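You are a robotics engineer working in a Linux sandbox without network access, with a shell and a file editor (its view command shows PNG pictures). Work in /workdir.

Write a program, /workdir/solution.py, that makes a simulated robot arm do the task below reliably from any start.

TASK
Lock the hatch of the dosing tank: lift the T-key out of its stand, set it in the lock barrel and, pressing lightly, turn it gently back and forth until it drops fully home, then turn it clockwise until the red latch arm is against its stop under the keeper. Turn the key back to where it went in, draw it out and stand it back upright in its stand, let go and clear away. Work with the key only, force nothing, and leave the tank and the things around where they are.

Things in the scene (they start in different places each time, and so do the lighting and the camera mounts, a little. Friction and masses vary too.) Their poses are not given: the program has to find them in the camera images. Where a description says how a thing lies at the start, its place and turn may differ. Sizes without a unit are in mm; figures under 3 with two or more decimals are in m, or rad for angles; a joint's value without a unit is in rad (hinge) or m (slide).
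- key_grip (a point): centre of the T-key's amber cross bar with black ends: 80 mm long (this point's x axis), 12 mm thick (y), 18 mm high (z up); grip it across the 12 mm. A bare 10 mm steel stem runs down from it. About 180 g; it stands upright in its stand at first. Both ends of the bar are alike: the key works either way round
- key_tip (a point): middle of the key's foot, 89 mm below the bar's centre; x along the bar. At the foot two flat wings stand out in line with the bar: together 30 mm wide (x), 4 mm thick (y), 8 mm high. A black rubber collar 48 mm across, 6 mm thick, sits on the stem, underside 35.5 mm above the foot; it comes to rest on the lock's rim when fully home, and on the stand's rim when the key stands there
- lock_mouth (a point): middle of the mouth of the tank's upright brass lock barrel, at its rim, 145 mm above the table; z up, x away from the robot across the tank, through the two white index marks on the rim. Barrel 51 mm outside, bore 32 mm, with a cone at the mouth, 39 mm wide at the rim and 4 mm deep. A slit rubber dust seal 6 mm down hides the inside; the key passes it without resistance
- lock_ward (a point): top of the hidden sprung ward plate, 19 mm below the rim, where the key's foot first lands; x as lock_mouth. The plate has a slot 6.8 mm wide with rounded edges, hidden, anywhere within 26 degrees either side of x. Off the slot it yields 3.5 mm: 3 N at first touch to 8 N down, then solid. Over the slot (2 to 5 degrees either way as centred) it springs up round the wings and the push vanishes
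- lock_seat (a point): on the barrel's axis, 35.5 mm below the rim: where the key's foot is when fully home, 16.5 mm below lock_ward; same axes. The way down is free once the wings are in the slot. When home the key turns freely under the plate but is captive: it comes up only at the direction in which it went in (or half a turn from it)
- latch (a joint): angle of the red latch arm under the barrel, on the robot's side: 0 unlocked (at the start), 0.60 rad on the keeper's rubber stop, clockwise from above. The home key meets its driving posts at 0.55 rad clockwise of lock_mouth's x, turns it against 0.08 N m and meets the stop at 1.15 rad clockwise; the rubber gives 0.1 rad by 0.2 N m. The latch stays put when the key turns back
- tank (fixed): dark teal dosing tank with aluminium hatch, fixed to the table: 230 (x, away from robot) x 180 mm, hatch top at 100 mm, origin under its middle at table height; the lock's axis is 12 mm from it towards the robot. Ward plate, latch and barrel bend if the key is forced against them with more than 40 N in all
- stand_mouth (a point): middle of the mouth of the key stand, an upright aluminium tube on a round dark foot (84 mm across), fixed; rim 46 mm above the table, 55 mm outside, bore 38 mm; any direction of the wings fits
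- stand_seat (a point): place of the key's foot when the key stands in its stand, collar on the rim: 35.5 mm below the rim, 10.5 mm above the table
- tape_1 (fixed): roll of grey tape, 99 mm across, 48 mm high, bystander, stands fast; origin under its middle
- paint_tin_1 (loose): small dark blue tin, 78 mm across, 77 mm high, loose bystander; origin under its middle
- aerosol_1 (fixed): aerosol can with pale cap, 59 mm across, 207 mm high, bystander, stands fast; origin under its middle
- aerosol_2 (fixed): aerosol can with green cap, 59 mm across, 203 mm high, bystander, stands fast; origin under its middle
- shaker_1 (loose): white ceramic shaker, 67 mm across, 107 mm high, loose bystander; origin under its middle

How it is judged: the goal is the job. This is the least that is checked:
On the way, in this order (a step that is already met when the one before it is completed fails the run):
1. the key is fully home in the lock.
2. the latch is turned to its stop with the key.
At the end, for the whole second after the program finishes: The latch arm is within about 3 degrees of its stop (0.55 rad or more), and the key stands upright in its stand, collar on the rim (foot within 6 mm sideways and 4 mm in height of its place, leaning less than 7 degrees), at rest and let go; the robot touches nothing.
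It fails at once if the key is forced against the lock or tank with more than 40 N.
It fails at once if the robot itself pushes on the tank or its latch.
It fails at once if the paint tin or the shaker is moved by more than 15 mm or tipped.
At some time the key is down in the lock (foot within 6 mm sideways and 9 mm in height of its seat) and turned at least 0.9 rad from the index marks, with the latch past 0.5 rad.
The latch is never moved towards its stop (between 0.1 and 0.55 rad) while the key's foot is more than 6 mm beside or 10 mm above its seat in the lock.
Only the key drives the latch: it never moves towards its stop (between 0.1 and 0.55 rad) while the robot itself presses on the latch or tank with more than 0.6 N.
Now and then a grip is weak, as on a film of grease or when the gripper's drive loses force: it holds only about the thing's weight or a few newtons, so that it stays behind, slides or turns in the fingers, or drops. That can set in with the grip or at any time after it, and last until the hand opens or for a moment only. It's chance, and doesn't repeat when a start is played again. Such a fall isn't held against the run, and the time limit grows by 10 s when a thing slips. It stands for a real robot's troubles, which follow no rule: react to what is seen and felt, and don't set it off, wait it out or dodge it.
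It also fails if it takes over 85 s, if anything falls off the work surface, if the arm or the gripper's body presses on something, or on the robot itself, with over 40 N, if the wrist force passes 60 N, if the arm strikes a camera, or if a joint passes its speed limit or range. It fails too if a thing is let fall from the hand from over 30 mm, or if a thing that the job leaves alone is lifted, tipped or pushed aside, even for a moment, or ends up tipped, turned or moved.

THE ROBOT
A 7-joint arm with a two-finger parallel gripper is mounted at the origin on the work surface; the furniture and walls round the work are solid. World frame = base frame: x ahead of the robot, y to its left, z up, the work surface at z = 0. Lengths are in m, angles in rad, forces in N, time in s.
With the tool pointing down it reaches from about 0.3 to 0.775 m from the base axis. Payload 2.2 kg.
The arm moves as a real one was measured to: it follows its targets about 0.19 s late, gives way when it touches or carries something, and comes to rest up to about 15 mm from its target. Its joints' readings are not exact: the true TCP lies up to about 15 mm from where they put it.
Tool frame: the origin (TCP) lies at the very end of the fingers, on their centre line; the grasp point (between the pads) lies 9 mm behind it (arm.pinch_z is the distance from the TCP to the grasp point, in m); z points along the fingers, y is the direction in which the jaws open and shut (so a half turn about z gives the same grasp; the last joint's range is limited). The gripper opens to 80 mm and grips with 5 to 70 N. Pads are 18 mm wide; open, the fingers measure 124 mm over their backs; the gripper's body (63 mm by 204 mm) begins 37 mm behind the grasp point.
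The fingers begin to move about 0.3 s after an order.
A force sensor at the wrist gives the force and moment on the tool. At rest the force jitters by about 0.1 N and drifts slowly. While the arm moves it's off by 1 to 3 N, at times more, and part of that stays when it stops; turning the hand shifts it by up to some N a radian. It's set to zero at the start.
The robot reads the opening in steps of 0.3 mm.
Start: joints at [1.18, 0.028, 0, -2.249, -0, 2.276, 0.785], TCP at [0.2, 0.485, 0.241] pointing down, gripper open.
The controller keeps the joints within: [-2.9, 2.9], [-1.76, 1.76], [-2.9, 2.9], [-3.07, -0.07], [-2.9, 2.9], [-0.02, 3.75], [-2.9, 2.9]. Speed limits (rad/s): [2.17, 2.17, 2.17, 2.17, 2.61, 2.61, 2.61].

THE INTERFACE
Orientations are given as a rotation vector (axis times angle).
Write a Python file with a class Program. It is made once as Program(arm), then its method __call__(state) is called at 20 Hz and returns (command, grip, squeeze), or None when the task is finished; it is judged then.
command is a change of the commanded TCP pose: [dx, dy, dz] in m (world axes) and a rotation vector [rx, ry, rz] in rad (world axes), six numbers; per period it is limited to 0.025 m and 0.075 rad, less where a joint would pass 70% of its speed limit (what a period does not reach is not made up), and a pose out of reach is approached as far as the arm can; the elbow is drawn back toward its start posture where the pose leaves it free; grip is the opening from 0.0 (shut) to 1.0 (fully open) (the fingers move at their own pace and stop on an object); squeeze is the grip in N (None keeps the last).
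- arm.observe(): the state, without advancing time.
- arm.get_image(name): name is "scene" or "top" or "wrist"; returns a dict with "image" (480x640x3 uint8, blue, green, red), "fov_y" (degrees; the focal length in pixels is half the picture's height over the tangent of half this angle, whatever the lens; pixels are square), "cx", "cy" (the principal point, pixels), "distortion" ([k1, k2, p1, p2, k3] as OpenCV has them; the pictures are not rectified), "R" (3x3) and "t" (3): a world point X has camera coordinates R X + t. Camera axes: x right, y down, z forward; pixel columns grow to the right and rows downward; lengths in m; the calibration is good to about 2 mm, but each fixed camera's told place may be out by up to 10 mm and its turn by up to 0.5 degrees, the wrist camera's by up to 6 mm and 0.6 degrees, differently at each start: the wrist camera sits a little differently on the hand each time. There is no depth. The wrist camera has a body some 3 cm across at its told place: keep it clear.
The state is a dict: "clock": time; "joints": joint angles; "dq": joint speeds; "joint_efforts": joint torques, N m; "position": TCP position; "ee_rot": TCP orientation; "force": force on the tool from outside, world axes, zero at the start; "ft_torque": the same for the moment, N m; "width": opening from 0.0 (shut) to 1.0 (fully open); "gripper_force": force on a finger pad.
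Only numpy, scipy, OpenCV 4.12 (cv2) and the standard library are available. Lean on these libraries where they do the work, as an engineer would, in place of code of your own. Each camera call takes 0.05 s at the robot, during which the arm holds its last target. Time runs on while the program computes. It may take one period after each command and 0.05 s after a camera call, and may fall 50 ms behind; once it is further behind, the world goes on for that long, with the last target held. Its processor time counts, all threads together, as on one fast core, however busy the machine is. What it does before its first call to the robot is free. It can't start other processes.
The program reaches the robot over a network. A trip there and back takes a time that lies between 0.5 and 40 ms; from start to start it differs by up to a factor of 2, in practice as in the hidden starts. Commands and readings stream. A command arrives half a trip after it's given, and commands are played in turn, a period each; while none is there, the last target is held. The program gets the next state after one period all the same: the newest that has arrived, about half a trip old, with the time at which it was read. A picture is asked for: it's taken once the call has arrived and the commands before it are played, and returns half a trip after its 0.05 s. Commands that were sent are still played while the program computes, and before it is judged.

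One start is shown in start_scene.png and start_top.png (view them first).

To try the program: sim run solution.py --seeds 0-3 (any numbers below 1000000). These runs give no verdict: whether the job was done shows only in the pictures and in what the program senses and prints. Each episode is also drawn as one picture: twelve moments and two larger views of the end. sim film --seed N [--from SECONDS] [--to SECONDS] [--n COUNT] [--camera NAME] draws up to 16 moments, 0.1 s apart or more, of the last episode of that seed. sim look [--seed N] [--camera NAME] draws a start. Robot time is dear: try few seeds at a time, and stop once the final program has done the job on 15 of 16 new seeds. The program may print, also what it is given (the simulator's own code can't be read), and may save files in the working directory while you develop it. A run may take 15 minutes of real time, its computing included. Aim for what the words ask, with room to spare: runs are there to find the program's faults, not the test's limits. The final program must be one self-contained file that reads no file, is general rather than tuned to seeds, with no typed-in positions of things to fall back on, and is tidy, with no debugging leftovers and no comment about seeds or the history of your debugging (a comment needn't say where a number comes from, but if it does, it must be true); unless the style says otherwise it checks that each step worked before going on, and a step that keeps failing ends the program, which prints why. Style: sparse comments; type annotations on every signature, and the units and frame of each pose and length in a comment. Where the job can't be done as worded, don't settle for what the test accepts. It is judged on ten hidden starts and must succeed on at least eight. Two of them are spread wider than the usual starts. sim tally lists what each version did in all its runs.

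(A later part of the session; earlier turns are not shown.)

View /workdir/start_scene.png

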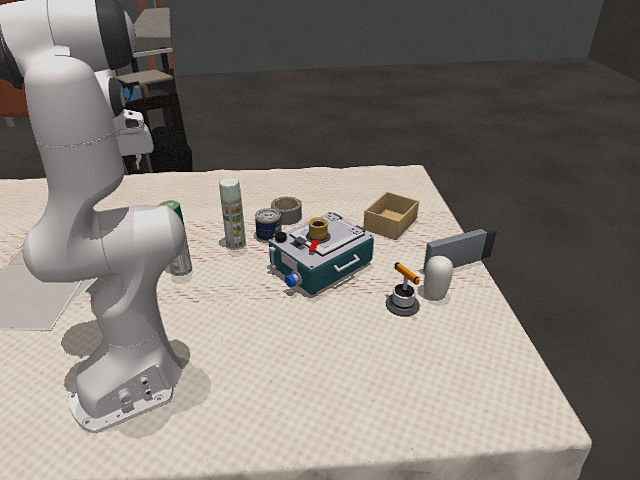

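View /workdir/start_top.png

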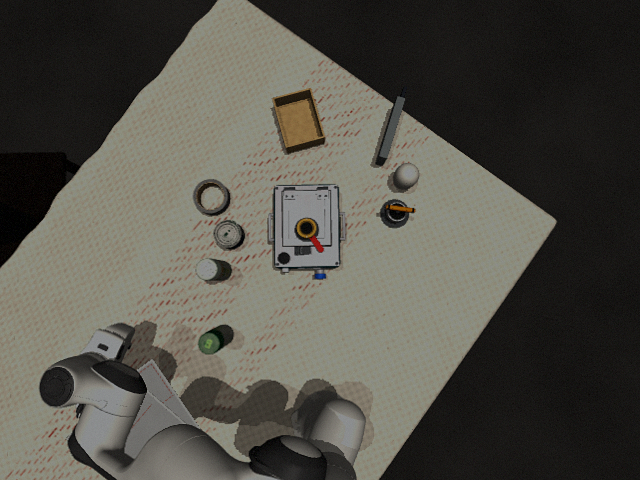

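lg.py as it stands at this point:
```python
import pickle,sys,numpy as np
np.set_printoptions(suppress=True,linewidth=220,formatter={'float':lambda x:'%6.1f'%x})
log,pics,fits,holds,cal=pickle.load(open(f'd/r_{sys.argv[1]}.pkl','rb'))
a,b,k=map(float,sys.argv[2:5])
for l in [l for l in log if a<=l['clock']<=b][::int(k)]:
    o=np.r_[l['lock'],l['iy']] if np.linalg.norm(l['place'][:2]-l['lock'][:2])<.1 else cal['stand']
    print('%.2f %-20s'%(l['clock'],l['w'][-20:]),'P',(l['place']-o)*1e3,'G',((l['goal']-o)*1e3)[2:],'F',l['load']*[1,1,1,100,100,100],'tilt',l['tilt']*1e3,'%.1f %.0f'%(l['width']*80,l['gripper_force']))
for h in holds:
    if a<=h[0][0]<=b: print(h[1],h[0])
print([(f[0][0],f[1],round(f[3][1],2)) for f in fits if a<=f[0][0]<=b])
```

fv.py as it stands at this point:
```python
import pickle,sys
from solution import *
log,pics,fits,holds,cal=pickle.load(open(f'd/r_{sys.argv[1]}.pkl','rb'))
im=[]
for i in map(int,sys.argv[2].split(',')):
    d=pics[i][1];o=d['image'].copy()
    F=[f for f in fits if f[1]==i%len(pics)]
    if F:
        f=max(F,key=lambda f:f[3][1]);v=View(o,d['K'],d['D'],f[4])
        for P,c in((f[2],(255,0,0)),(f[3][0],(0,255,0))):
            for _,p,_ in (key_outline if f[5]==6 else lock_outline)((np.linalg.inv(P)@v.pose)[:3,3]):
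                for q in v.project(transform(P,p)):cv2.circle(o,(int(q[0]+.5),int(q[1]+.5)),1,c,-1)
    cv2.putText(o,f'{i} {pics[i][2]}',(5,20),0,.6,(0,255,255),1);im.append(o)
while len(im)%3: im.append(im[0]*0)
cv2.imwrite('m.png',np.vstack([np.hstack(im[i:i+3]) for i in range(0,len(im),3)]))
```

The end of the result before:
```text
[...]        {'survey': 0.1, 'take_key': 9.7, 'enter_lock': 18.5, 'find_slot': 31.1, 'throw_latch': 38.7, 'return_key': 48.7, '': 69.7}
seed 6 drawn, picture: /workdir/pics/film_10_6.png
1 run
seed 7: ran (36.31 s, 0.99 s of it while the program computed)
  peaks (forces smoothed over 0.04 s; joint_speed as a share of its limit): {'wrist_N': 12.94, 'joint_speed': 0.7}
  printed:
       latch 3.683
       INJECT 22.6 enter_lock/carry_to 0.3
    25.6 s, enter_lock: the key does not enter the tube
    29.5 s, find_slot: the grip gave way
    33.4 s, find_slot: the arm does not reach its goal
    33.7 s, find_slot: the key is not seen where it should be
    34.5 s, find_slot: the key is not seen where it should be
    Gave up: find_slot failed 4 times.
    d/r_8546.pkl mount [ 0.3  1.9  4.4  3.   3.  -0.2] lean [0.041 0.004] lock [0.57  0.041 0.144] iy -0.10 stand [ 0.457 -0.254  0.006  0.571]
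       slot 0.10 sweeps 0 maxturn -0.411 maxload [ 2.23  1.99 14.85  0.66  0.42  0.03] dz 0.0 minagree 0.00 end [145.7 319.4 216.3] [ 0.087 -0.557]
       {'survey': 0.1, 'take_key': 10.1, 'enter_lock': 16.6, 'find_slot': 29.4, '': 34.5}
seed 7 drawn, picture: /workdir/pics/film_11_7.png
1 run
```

```bash
cd /workdir; python3 lg.py 8546 22.4 35 6 | cut -c1-260; python3 lg.py 419 9.5 18.5 8 | cut -c1-160;python3 lg.py 419 44 49.2 3 | cut -c1-160; python3 fv.py 8546 -9,-8,-7,-6,-5,-4,-3,-2,-1
python3 - <<'E'
import pickle,numpy as np
for n in (419,8546):
    log=pickle.load(open(f'd/r_{n}.pkl','rb'))[0]
    print([(round(l['clock'],1),l['w'],int(abs(l['dq']).argmax())) for l in log if abs(l['dq']).max()>1.5])
E
```

View /workdir/m.png

```text
22.43 r_lock/carry_to/tare P [   0.9   -0.2    7.7  442.8] G [   9.0  453.8] F [   0.3   -0.5   -1.6    6.3   -6.1   -0.2] tilt [  -2.3   -8.0] 11.3 60
22.73 enter_lock/carry_to  P [   0.9   -1.0    7.7  445.8] G [   5.8  453.8] F [   0.2    0.2    0.0    0.7   -1.9    0.2] tilt [  -2.3   -5.9] 11.3 60
23.02 enter_lock/carry_to  P [   0.2   -1.9    6.9  445.2] G [   1.2  453.8] F [  -0.1    0.1    1.7   -1.5    1.1    0.5] tilt [  -0.8   -3.3] 12.6 0
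23.32 enter_lock/carry_to  P [  -1.6   -1.8    3.8  445.6] G [  -1.7  453.8] F [   0.8    0.1    3.7    0.9  -11.4    0.1] tilt [   5.2   -1.2] 9.6 60
23.62 enter_lock/carry_to  P [  -0.9   -1.8    3.8  442.6] G [  -3.1  453.8] F [  -0.1    0.2    3.6   -2.3    6.0    1.7] tilt [   2.8    0.3] 9.6 60
23.93 enter_lock/carry_to  P [  -0.5   -1.7    3.9  439.9] G [  -4.6  453.8] F [  -0.5   -0.3    3.5   -2.6   13.2    0.8] tilt [   1.4    1.4] 9.6 60
24.23 enter_lock/carry_to  P [  -0.2   -1.4    3.5  436.8] G [  -6.0  453.8] F [  -0.4   -0.2    4.4   -8.1   18.2    0.8] tilt [   1.0   -1.0] 9.6 60
24.52 enter_lock/carry_to  P [  -0.1   -1.6    3.2  436.9] G [  -6.5  453.8] F [  -0.7   -0.2    4.7   -6.5   20.8    1.3] tilt [   0.6    0.7] 9.6 60
24.82 enter_lock/carry_to  P [  -0.1   -1.4    3.2  436.6] G [  -6.8  453.8] F [  -0.8    0.1    4.9   -7.7   22.1   -0.1] tilt [   0.7    0.5] 9.6 60
25.12 enter_lock/carry_to  P [  -0.1   -1.5    3.2  435.2] G [  -7.1  453.8] F [  -0.8   -0.3    4.8   -6.9   20.2    0.2] tilt [   0.6    0.2] 9.6 60
25.43 enter_lock/carry_to  P [  -0.1   -1.3    3.2  435.7] G [  -7.1  453.8] F [  -0.5   -0.1    5.0   -6.9   20.4   -0.1] tilt [   0.6    0.9] 9.6 60
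25.73 /move_to_height/move P [   0.0   -1.3    3.2  433.4] G [   1.5  453.8] F [  -1.3   -0.4    5.0   -9.5   34.0    0.7] tilt [   0.3   -0.6] 9.6 60
26.02 /move_to_height/move P [   2.6   -1.2    6.7  435.1] G [  20.0  453.8] F [  -0.5    0.0   -0.8   -4.1   16.0   -0.2] tilt [  -8.4   -0.9] 9.3 60
26.48 r_lock/carry_to/move P [   2.5   -0.7   -8.1  435.1] G [  -6.5  453.5] F [  -0.5   -0.1   -0.2   -7.2   12.8    0.5] tilt [ -31.6   -9.7] 9.3 60
26.77 r_lock/carry_to/move P [  -1.1    0.1   -6.9  437.6] G [  -1.7  453.6] F [   0.1    0.2   -0.1    1.8   -3.8    0.6] tilt [  -8.4   -6.4] 9.3 60
27.07 r_lock/carry_to/move P [   0.3    0.3   -2.5  439.1] G [   6.5  453.7] F [  -0.0    0.0   -0.3    1.6   -4.0    1.4] tilt [  -2.5   -4.7] 9.3 60
27.38 r_lock/carry_to/move P [   1.7   -0.3    5.8  442.4] G [   9.0  453.8] F [   0.1   -0.0   -0.5    0.9   -8.1   -0.4] tilt [   1.7   -3.2] 9.3 60
27.68 r_lock/carry_to/tare P [   1.4   -0.1    9.0  446.1] G [   9.0  453.8] F [  -0.0   -0.1   -0.5    1.8   -6.5   -0.5] tilt [   0.6   -2.9] 9.3 60
27.98 enter_lock/carry_to  P [   1.0   -1.0    9.3  449.4] G [   5.8  453.8] F [   0.0   -0.2    0.5   -0.0    3.0   -0.3] tilt [   0.5   -2.9] 9.3 60
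28.27 enter_lock/carry_to  P [  -0.9   -0.9    6.1  450.3] G [   1.0  453.8] F [   0.3    0.7    0.5    1.0   -0.4   -0.1] tilt [   2.3   -2.4] 9.3 60
28.57 enter_lock/carry_to  P [  -1.8   -1.0    2.1  448.4] G [  -3.8  453.8] F [  -0.3    0.4    0.4    1.1    3.5    0.1] tilt [   0.2   -2.5] 9.3 60
28.88 enter_lock/carry_to  P [  -1.5   -0.7   -2.2  444.3] G [  -8.6  453.8] F [  -0.1    0.4    0.2    0.7    0.7   -0.5] tilt [   2.7   -1.9] 9.3 60
29.18 enter_lock/carry_to  P [  -0.5   -0.5   -8.0  440.0] G [ -13.4  453.8] F [   0.3    0.1    0.3    0.2    1.7   -0.0] tilt [   3.3   -1.7] 9.3 60
29.48 t/restore_grip/pause P [   0.7   -0.5  -13.5  438.0] G [ -13.5  438.0] F [  -0.2    0.2    0.5   -3.1    8.2    0.4] tilt [  -1.3   -2.3] 9.3 60
29.77 estore_grip/set_down P [   1.6   -0.5  -15.7  427.1] G [ -15.0  437.8] F [  -0.4    0.0    0.1   -1.4    8.4    0.0] tilt [ -14.2   -5.1] 9.3 60
30.17 set_down/set_fingers P [   1.0   -0.8  -15.4  422.8] G [ -20.0  437.8] F [  -0.3    0.1    0.7   -0.2    4.4    0.3] tilt [  -7.8   -3.5] 9.3 60
30.47 set_down/set_fingers P [   0.1   -0.5  -20.5  422.7] G [ -20.0  437.8] F [   0.0    0.4    0.2    2.2   -1.7   -0.1] tilt [   4.1   -1.9] 9.6 36
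30.77 _grip/set_down/pause P [   1.3   -1.0  -19.6  421.6] G [ -20.0  437.8] F [  -0.2    0.2    2.1   -0.2    2.6    0.3] tilt [   2.3   -1.8] 19.9 0
31.17 store_grip/grip/move P [   9.6    1.6    3.8  421.7] G [ -13.6  430.1] F [   0.6   -0.3    3.3   -8.0   -1.5   -0.6] tilt [  28.8    5.4] 20.1 0
31.47 ore_grip/grip/settle P [  12.2   -2.6   -1.4  413.5] G [ -22.1  426.9] F [   2.1   -1.0   10.9  -41.1  -34.3    2.6] tilt [ -24.3   -4.3] 20.1 5
31.77 ore_grip/grip/settle P [  13.4   -3.9   -1.7  411.2] G [ -22.1  426.9] F [   2.0   -1.3   10.8  -43.8  -30.4    2.0] tilt [ -34.6   -5.1] 20.1 4
32.07 ore_grip/grip/settle P [  14.5   -3.8   -1.9  413.3] G [ -22.1  426.9] F [   1.3   -1.4   12.1  -51.2  -22.6    1.4] tilt [ -39.7   -5.7] 20.1 5
32.37 ore_grip/grip/settle P [  15.2   -3.6   -2.0  417.9] G [ -22.1  426.9] F [   1.3   -1.4   12.8  -57.9  -20.1    0.5] tilt [ -42.8   -6.0] 20.1 5
32.67 ore_grip/grip/settle P [  15.2   -3.6   -2.0  420.4] G [ -22.1  426.9] F [   1.4   -1.6   13.3  -59.3  -23.6    0.3] tilt [ -42.8   -6.0] 20.1 6
32.97 ore_grip/grip/settle P [  15.1   -3.6   -2.1  420.4] G [ -22.1  426.9] F [   1.7   -1.5   13.8  -61.7  -25.4   -0.0] tilt [ -42.7   -6.0] 20.1 6
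33.27 ore_grip/grip/settle P [  15.1   -3.7   -2.1  420.4] G [ -22.1  426.9] F [   1.7   -1.8   14.0  -63.5  -27.4    1.0] tilt [ -42.4   -6.0] 20.1 6
33.57 t/restore_grip/pause P [  14.5   -3.8   -1.9  420.2] G [  -2.1  420.4] F [   2.1   -1.6   12.1  -52.5  -42.4    3.2] tilt [ -39.5   -5.6] 20.1 5
34.30 t/restore_grip/pause P [  15.0   -4.6   -0.5  419.3] G [   1.3  419.4] F [  -0.0   -0.7    6.0  -31.4   13.4    0.0] tilt [  -4.3   -0.8] 20.1 2
[  -2.5   -0.5   24.6   -2.8   69.7   -1.0] (26.23, 'enter_lock/carry_to/pause')
[  -2.5   -0.5   24.9   -3.2   81.5   -0.8] (29.73, 'find_slot/restore_grip/pause')
[  -5.8    0.2   27.7   13.3  124.4   -7.2] (30.77, 'find_slot/restore_grip/set_down/pause')
[(26.23, 11, 0.0), (26.23, 11, 0.0), (26.23, 11, 0.0), (26.23, 11, 0.91), (29.73, 12, 0.98), (30.77, 13, 0.96), (33.67, 14, 0.14), (33.67, 14, 0.14), (33.67, 14, 0.14), (33.67, 14, 0.0), (33.67, 14, 0.13), (33.67, 14, 0.0), (33.67, 14, 0.0), (33.67, 14, 0.0), 
9.52 survey/pause         P [  48.7  381.6  249.0 -1988.8] G [ 246.3 -1981.7] F [   0.0   -1.7    0.5   -5.4   -5.7    5.0] tilt [   3.9   -2.5] 80.0 0
10.00 /move_to_height/move P [   1.8   -5.5  108.7 -774.7] G [ 107.9 -769.9] F [   0.0   -1.3   -0.1   -3.8   -5.1    5.0] tilt [  17.3  -34.6] 80.0 0
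10.40 ey/look_for_key/move P [   3.3   -5.9  107.0 -776.7] G [ 104.8 -716.6] F [  -0.3   -1.0    0.3    0.5   -2.3    4.7] tilt [   9.0  -27.6] 79.7 0
10.80 ey/look_for_key/move P [   2.8  -29.8   99.8 -668.3] G [  89.3 -443.7] F [   0.2   -0.9   -0.4    4.4   -2.5    3.4] tilt [   0.7  -22.3] 43.2 0
11.20 ey/look_for_key/move P [  40.6  287.7  218.3 -1537.3] G [ 200.0 -1170.0] F [   1.5   -0.9    0.1    2.6   -1.5    2.5] tilt [  -5.9  -21.8] 40.0 0
11.60 ey/look_for_key/move P [  24.9  186.7  191.6 -1032.7] G [ 168.9 -624.4] F [   0.2   -1.1    0.5   -1.4    3.2    2.2] tilt [ -20.0  -24.5] 40.0 0
12.00 ey/look_for_key/move P [   9.1   90.9  162.4 -524.7] G [ 145.0 -206.1] F [  -0.5   -1.1    0.3   -0.8    5.5    0.8] tilt [ -23.4  -14.7] 40.0 0
12.40 ey/look_for_key/move P [   0.0   25.5  143.5 -178.8] G [ 134.7  -26.2] F [  -0.4   -0.3    0.7   -5.7    6.8   -0.1] tilt [ -23.1  -16.2] 40.0 0
12.80 /move_to_height/move P [  -1.7    4.6  136.2  -60.0] G [ 130.6  -11.9] F [  -0.5   -0.2   -0.0   -2.5    3.5   -0.3] tilt [ -14.7  -10.9] 40.0 0
13.20 /move_to_height/move P [   2.3    5.9  124.0  -50.0] G [  95.1  -11.9] F [   0.0    0.4    0.2   -0.4    3.9    0.0] tilt [ -23.1  -11.6] 40.0 0
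13.60 y/look_for_key/pause P [   0.1    4.2   94.3  -49.5] G [  93.9  -11.9] F [  -0.2   -0.1   -0.4    1.0    7.9   -0.8] tilt [ -11.5   -9.8] 40.0 0
14.16 take_key/grip/move   P [   1.2    3.6   94.6  -47.7] G [  75.2   -8.1] F [   0.1   -0.1    0.4   -2.2    3.8   -0.7] tilt [ -15.0  -13.4] 40.0 0
14.56 take_key/grip/move   P [   0.3    4.6   62.5  -35.2] G [  35.1   -0.0] F [  -0.2   -0.2    0.5   -0.1    3.6    0.4] tilt [ -14.9  -11.4] 40.0 0
14.96 take_key/grip/move   P [  -1.9    3.3   33.2  -28.2] G [  12.1    0.0] F [  -0.4   -0.0    0.4   -0.9    0.8   -0.5] tilt [  -4.2  -10.1] 40.0 0
15.36 take_key/grip/settle P [  -1.7    2.8    7.1  -27.4] G [  -0.0    0.0] F [  -0.2    0.1   -0.3    0.6    2.6    0.6] tilt [  -7.3   -9.0] 40.0 0
15.76 take_key/grip/settle P [  -0.3    2.8    1.2  -26.9] G [  -0.0    0.0] F [  -0.2    0.2   -0.1    1.3    2.3    0.7] tilt [  -7.7  -11.2] 40.0 0
16.16 take_key/grip/settle P [   1.1    1.8    1.2  -19.4] G [  -0.0    0.0] F [  -0.4    0.2    0.0    0.5    3.1   -1.0] tilt [  -8.5   -9.4] 40.0 0
16.56 take_key/grip/settle P [   1.3    0.9   -0.3  -13.0] G [  -0.0    0.0] F [   0.0    0.1    0.2    1.3    2.4   -0.8] tilt [  -6.8   -9.2] 40.0 0
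16.96 take_key/grip/settle P [   1.2    0.7   -0.3  -11.6] G [  -0.0    0.0] F [  -0.1   -0.1    0.4    0.9    2.3    0.2] tilt [  -6.2   -8.6] 40.0 0
17.36 take_key/grip        P [   0.9    0.6   -0.6   -7.7] G [  -0.0    0.0] F [  -0.2    0.1    0.2    1.7    1.6   -0.2] tilt [  -5.4   -8.1] 40.0 0
17.76 take_key/grip        P [   0.9    0.6   -0.6  -16.5] G [  -0.0    0.0] F [  -0.1    0.2   -0.0    1.7    2.4    0.8] tilt [  -4.0   -6.1] 27.7 0
18.16 take_key/grip/move   P [   1.3    1.0    2.2  -21.8] G [   2.6    0.5] F [   0.1   -0.3   -1.4    0.7   -1.2   -0.6] tilt [ -24.9  -40.8] 11.3 60
[  -3.1   -0.2   -2.7   -4.7   41.1   -0.4] (18.11, 'take_key/grip/pause')
[(9.67, 5, 1.0), (13.7, 6, 0.82), (18.11, 7, 0.0), (18.11, 7, 0.88)]
44.04 ch/restore_grip/grip P [  -1.7    1.7  -36.9 -361.6] G [ -36.5 -333.7] F [   0.3   -0.5    2.1   -3.3    6.1    2.2] tilt [   3.6  -19.7] 40.0 0
44.19 ch/restore_grip/grip P [  -1.7    1.7  -36.9 -361.6] G [ -36.5 -333.7] F [   0.2   -0.4    2.2   -2.9    5.0    2.3] tilt [   3.6  -19.7] 40.0 0
44.34 ch/restore_grip/grip P [  -1.7    1.7  -36.9 -361.6] G [ -36.5 -333.7] F [   0.3   -0.3    2.3   -3.3    5.1    2.3] tilt [   3.6  -19.7] 36.7 0
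44.49 ch/restore_grip/grip P [  -1.7    1.7  -36.9 -361.6] G [ -36.5 -333.7] F [   0.1   -0.3    2.2   -3.1    6.6    1.9] tilt [   3.6  -19.7] 22.6 0
44.64 tore_grip/grip/pause P [  -1.7    1.7  -36.9 -362.6] G [ -36.5 -333.7] F [   0.7    0.2    1.6    3.0    2.4    1.5] tilt [   3.6  -19.7] 11.3 60
44.79 tore_grip/grip/pause P [  -1.7    1.7  -36.8 -364.5] G [ -36.5 -333.7] F [   0.1   -0.6    0.4   -3.0    6.9    1.3] tilt [   3.5  -19.7] 11.3 60
45.02 store_grip/grip/move P [   0.9    0.5  -36.3 -366.7] G [ -36.0 -332.9] F [   0.4   -0.5    0.1   -3.2    6.5    1.7] tilt [ -29.1   -0.9] 11.3 60
45.17 throw_latch/turn     P [  -1.6    1.0  -35.4 -367.8] G [ -36.3 -337.9] F [   1.9   -1.2   -0.1  -38.5  -50.4    2.4] tilt [ -12.7   -7.3] 11.3 60
45.33 throw_latch/turn     P [  -0.8   -0.1  -34.1 -368.0] G [ -37.0 -382.9] F [   0.6   -0.7    0.1   -9.1   -7.3    1.9] tilt [  -3.0   -9.3] 11.3 60
45.48 throw_latch/turn     P [  -1.1   -0.2  -34.9 -379.9] G [ -37.8 -457.9] F [   0.9   -0.5    0.1  -14.1  -17.2    2.8] tilt [   1.1   -8.1] 11.3 60
45.62 throw_latch/turn     P [  -1.2   -0.3  -35.8 -429.6] G [ -38.1 -532.9] F [   0.2    0.4    1.9    6.5   -8.2    5.1] tilt [   3.6   -6.1] 11.3 60
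45.77 throw_latch/turn     P [  -0.9   -0.4  -35.7 -496.8] G [ -38.4 -607.9] F [   0.0    0.1    0.8   12.5   -9.5    3.7] tilt [   4.6   -4.2] 11.3 60
46.01 throw_latch/turn     P [  -0.1   -0.1  -35.7 -606.4] G [ -38.7 -682.9] F [  -0.2    0.3    1.2   21.7    0.1    9.8] tilt [   4.1   -1.7] 11.3 60
46.16 throw_latch/turn     P [  -0.0    0.4  -35.8 -654.0] G [ -38.8 -757.9] F [  -0.7   -0.3    2.6   -5.2   12.6   12.5] tilt [   4.6   -3.1] 11.3 60
46.31 throw_latch/turn     P [   0.0    0.8  -35.8 -720.0] G [ -38.0 -832.9] F [  -1.1   -0.5    2.6   -5.0   26.3   14.9] tilt [   5.6   -9.5] 11.3 60
46.46 throw_latch/turn     P [   0.0    0.6  -35.8 -791.8] G [ -37.6 -907.9] F [  -0.6   -0.7    2.3   -1.4   15.7   13.6] tilt [   3.7   -8.6] 11.3 60
46.61 throw_latch/turn     P [   0.2    0.5  -35.8 -865.8] G [ -37.3 -982.9] F [  -0.9   -0.3    1.7    4.0   19.7   12.8] tilt [   0.6   -8.1] 11.3 60
46.76 throw_latch/turn     P [  -0.3    0.3  -35.8 -940.1] G [ -37.8 -1046.8] F [   0.1   -0.5    0.2   11.3  -14.8   11.9] tilt [   0.7   -7.2] 11.3 60
46.91 throw_latch/turn     P [   0.1    0.4  -35.8 -1011.6] G [ -38.5 -1091.1] F [  -0.5   -0.5    0.2   12.5   14.2   12.5] tilt [   1.3   -6.4] 11.3 60
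47.14 throw_latch/turn     P [   0.7    0.9  -36.0 -1084.6] G [ -37.7 -1112.1] F [  -2.2   -0.3    4.4    0.0   60.1   17.1] tilt [  -0.2   -6.1] 11.3 60
47.29 throw_latch/turn     P [  -0.2    0.4  -35.9 -1112.1] G [ -37.7 -1125.3] F [   0.2   -0.2    0.2   11.5  -10.6   11.9] tilt [   1.1   -5.7] 11.3 60
47.44 throw_latch/turn     P [  -0.4    0.3  -35.9 -1132.4] G [ -38.5 -1133.2] F [   0.6    0.2   -0.4   14.5  -16.6   11.1] tilt [   1.3   -5.6] 11.3 60
47.59 throw_latch/turn     P [   0.5    0.6  -35.9 -1144.9] G [ -37.8 -1140.7] F [  -1.2   -0.2    2.5    7.8   33.0   14.1] tilt [  -2.4   -6.3] 11.3 60
47.74 throw_latch/turn     P [   0.5    0.6  -35.9 -1153.7] G [ -37.7 -1148.2] F [  -1.2   -0.2    1.4    4.8   30.3   14.0] tilt [  -2.2   -6.2] 11.3 60
47.89 throw_latch/turn     P [   0.4    0.6  -35.9 -1161.8] G [ -37.6 -1155.7] F [  -0.8   -0.3    1.8    6.0   25.9   13.4] tilt [  -1.7   -6.1] 11.3 60
48.04 throw_latch/turn     P [   0.3    0.6  -35.9 -1169.5] G [ -37.3 -1163.2] F [  -0.7   -0.2    2.0    5.8   19.9   13.4] tilt [  -1.2   -6.0] 11.3 60
48.19 throw_latch/turn     P [   0.1    0.5  -35.9 -1177.1] G [ -37.1 -1170.7] F [  -0.7   -0.2    1.8    6.1    7.8   12.8] tilt [  -0.4   -5.8] 11.3 60
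48.34 throw_latch/turn     P [   0.0    0.5  -35.9 -1183.8] G [ -37.1 -1178.2] F [  -0.6    0.1    1.5    7.2    3.8   16.4] tilt [   0.1   -5.7] 11.3 60
48.49 throw_latch/turn     P [   0.0    0.5  -35.9 -1189.6] G [ -37.0 -1185.7] F [  -0.4    0.0    1.4    6.8    1.7   21.6] tilt [   0.3   -5.7] 11.3 60
48.64 row_latch/turn/pause P [  -0.0    0.5  -35.9 -1195.2] G [ -37.0 -1176.5] F [  -0.2    0.1    1.4    7.0    0.7   27.3] tilt [   0.5   -5.6] 11.3 60
48.96 rn_key/draw_key/turn P [  -0.0    0.5  -35.9 -1195.6] G [ -37.0 -1161.5] F [  -0.5    0.0    1.8    6.8    0.9   27.8] tilt [   0.5   -5.6] 11.3 60
49.11 rn_key/draw_key/turn P [  -0.1    0.5  -35.9 -1193.3] G [ -36.9 -1101.5] F [  -0.6    0.0    1.9    7.2    0.4   23.4] tilt [   0.6   -5.6] 11.3 60
[  -0.5   -0.3   -0.5   -4.1   37.4   -0.8] (44.79, 'throw_latch/restore_grip/grip/pause')
[  -0.5   -0.3   -0.5    2.1   34.9    0.0] (45.83, 'throw_latch/turn')
[  -0.5   -0.4   -0.3   -8.7   31.5   -1.2] (46.86, 'throw_latch/turn')
[  -0.5   -0.4   -0.4   -4.9   34.2   -4.8] (48.69, 'throw_latch/turn/pause')
[(44.79, 26, 0.86), (45.83, 27, 0.92), (46.86, 28, 0.92), (48.69, 29, 0.92)]
[(11.2, 'take_key/look_for_key/move', 6), (11.2, 'take_key/look_for_key/move', 6), (11.3, 'take_key/look_for_key/move', 6), (11.3, 'take_key/look_for_key/move', 6), (11.4, 'take_key/look_for_key/move', 6), (11.4, 'take_key/look_for_key/move', 6), (11.5, 'take_key/look_for_key/move', 6), (11.6, 'take_key/look_for_key/move', 6), (11.6, 'take_key/look_for_key/move', 6), (11.7, 'take_key/look_for_key/move', 6), (11.7, 'take_key/look_for_key/move', 6), (11.8, 'take_key/look_for_key/move', 6), (11.8, 'take_key/look_for_key/move', 6), (11.8, 'take_key/look_for_key/move', 6), (11.9, 'take_key/look_for_key/move', 6), (11.9, 'take_key/look_for_key/move', 6), (12.0, 'take_key/look_for_key/move', 6), (12.1, 'take_key/look_for_key/move', 6), (12.1, 'take_key/look_for_key/move', 6)]
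[(11.4, 'take_key/look_for_key/move', 6), (11.4, 'take_key/look_for_key/move', 6), (11.5, 'take_key/look_for_key/move', 6), (11.5, 'take_key/look_for_key/move', 6), (11.6, 'take_key/look_for_key/move', 6), (11.6, 'take_key/look_for_key/move', 6), (11.7, 'take_key/look_for_key/move', 6), (11.7, 'take_key/look_for_key/move', 6), (11.8, 'take_key/look_for_key/move', 6), (11.8, 'take_key/look_for_key/move', 6), (11.9, 'take_key/look_for_key/move', 6), (11.9, 'take_key/look_for_key/move', 6), (12.0, 'take_key/look_for_key/move', 6)]
```

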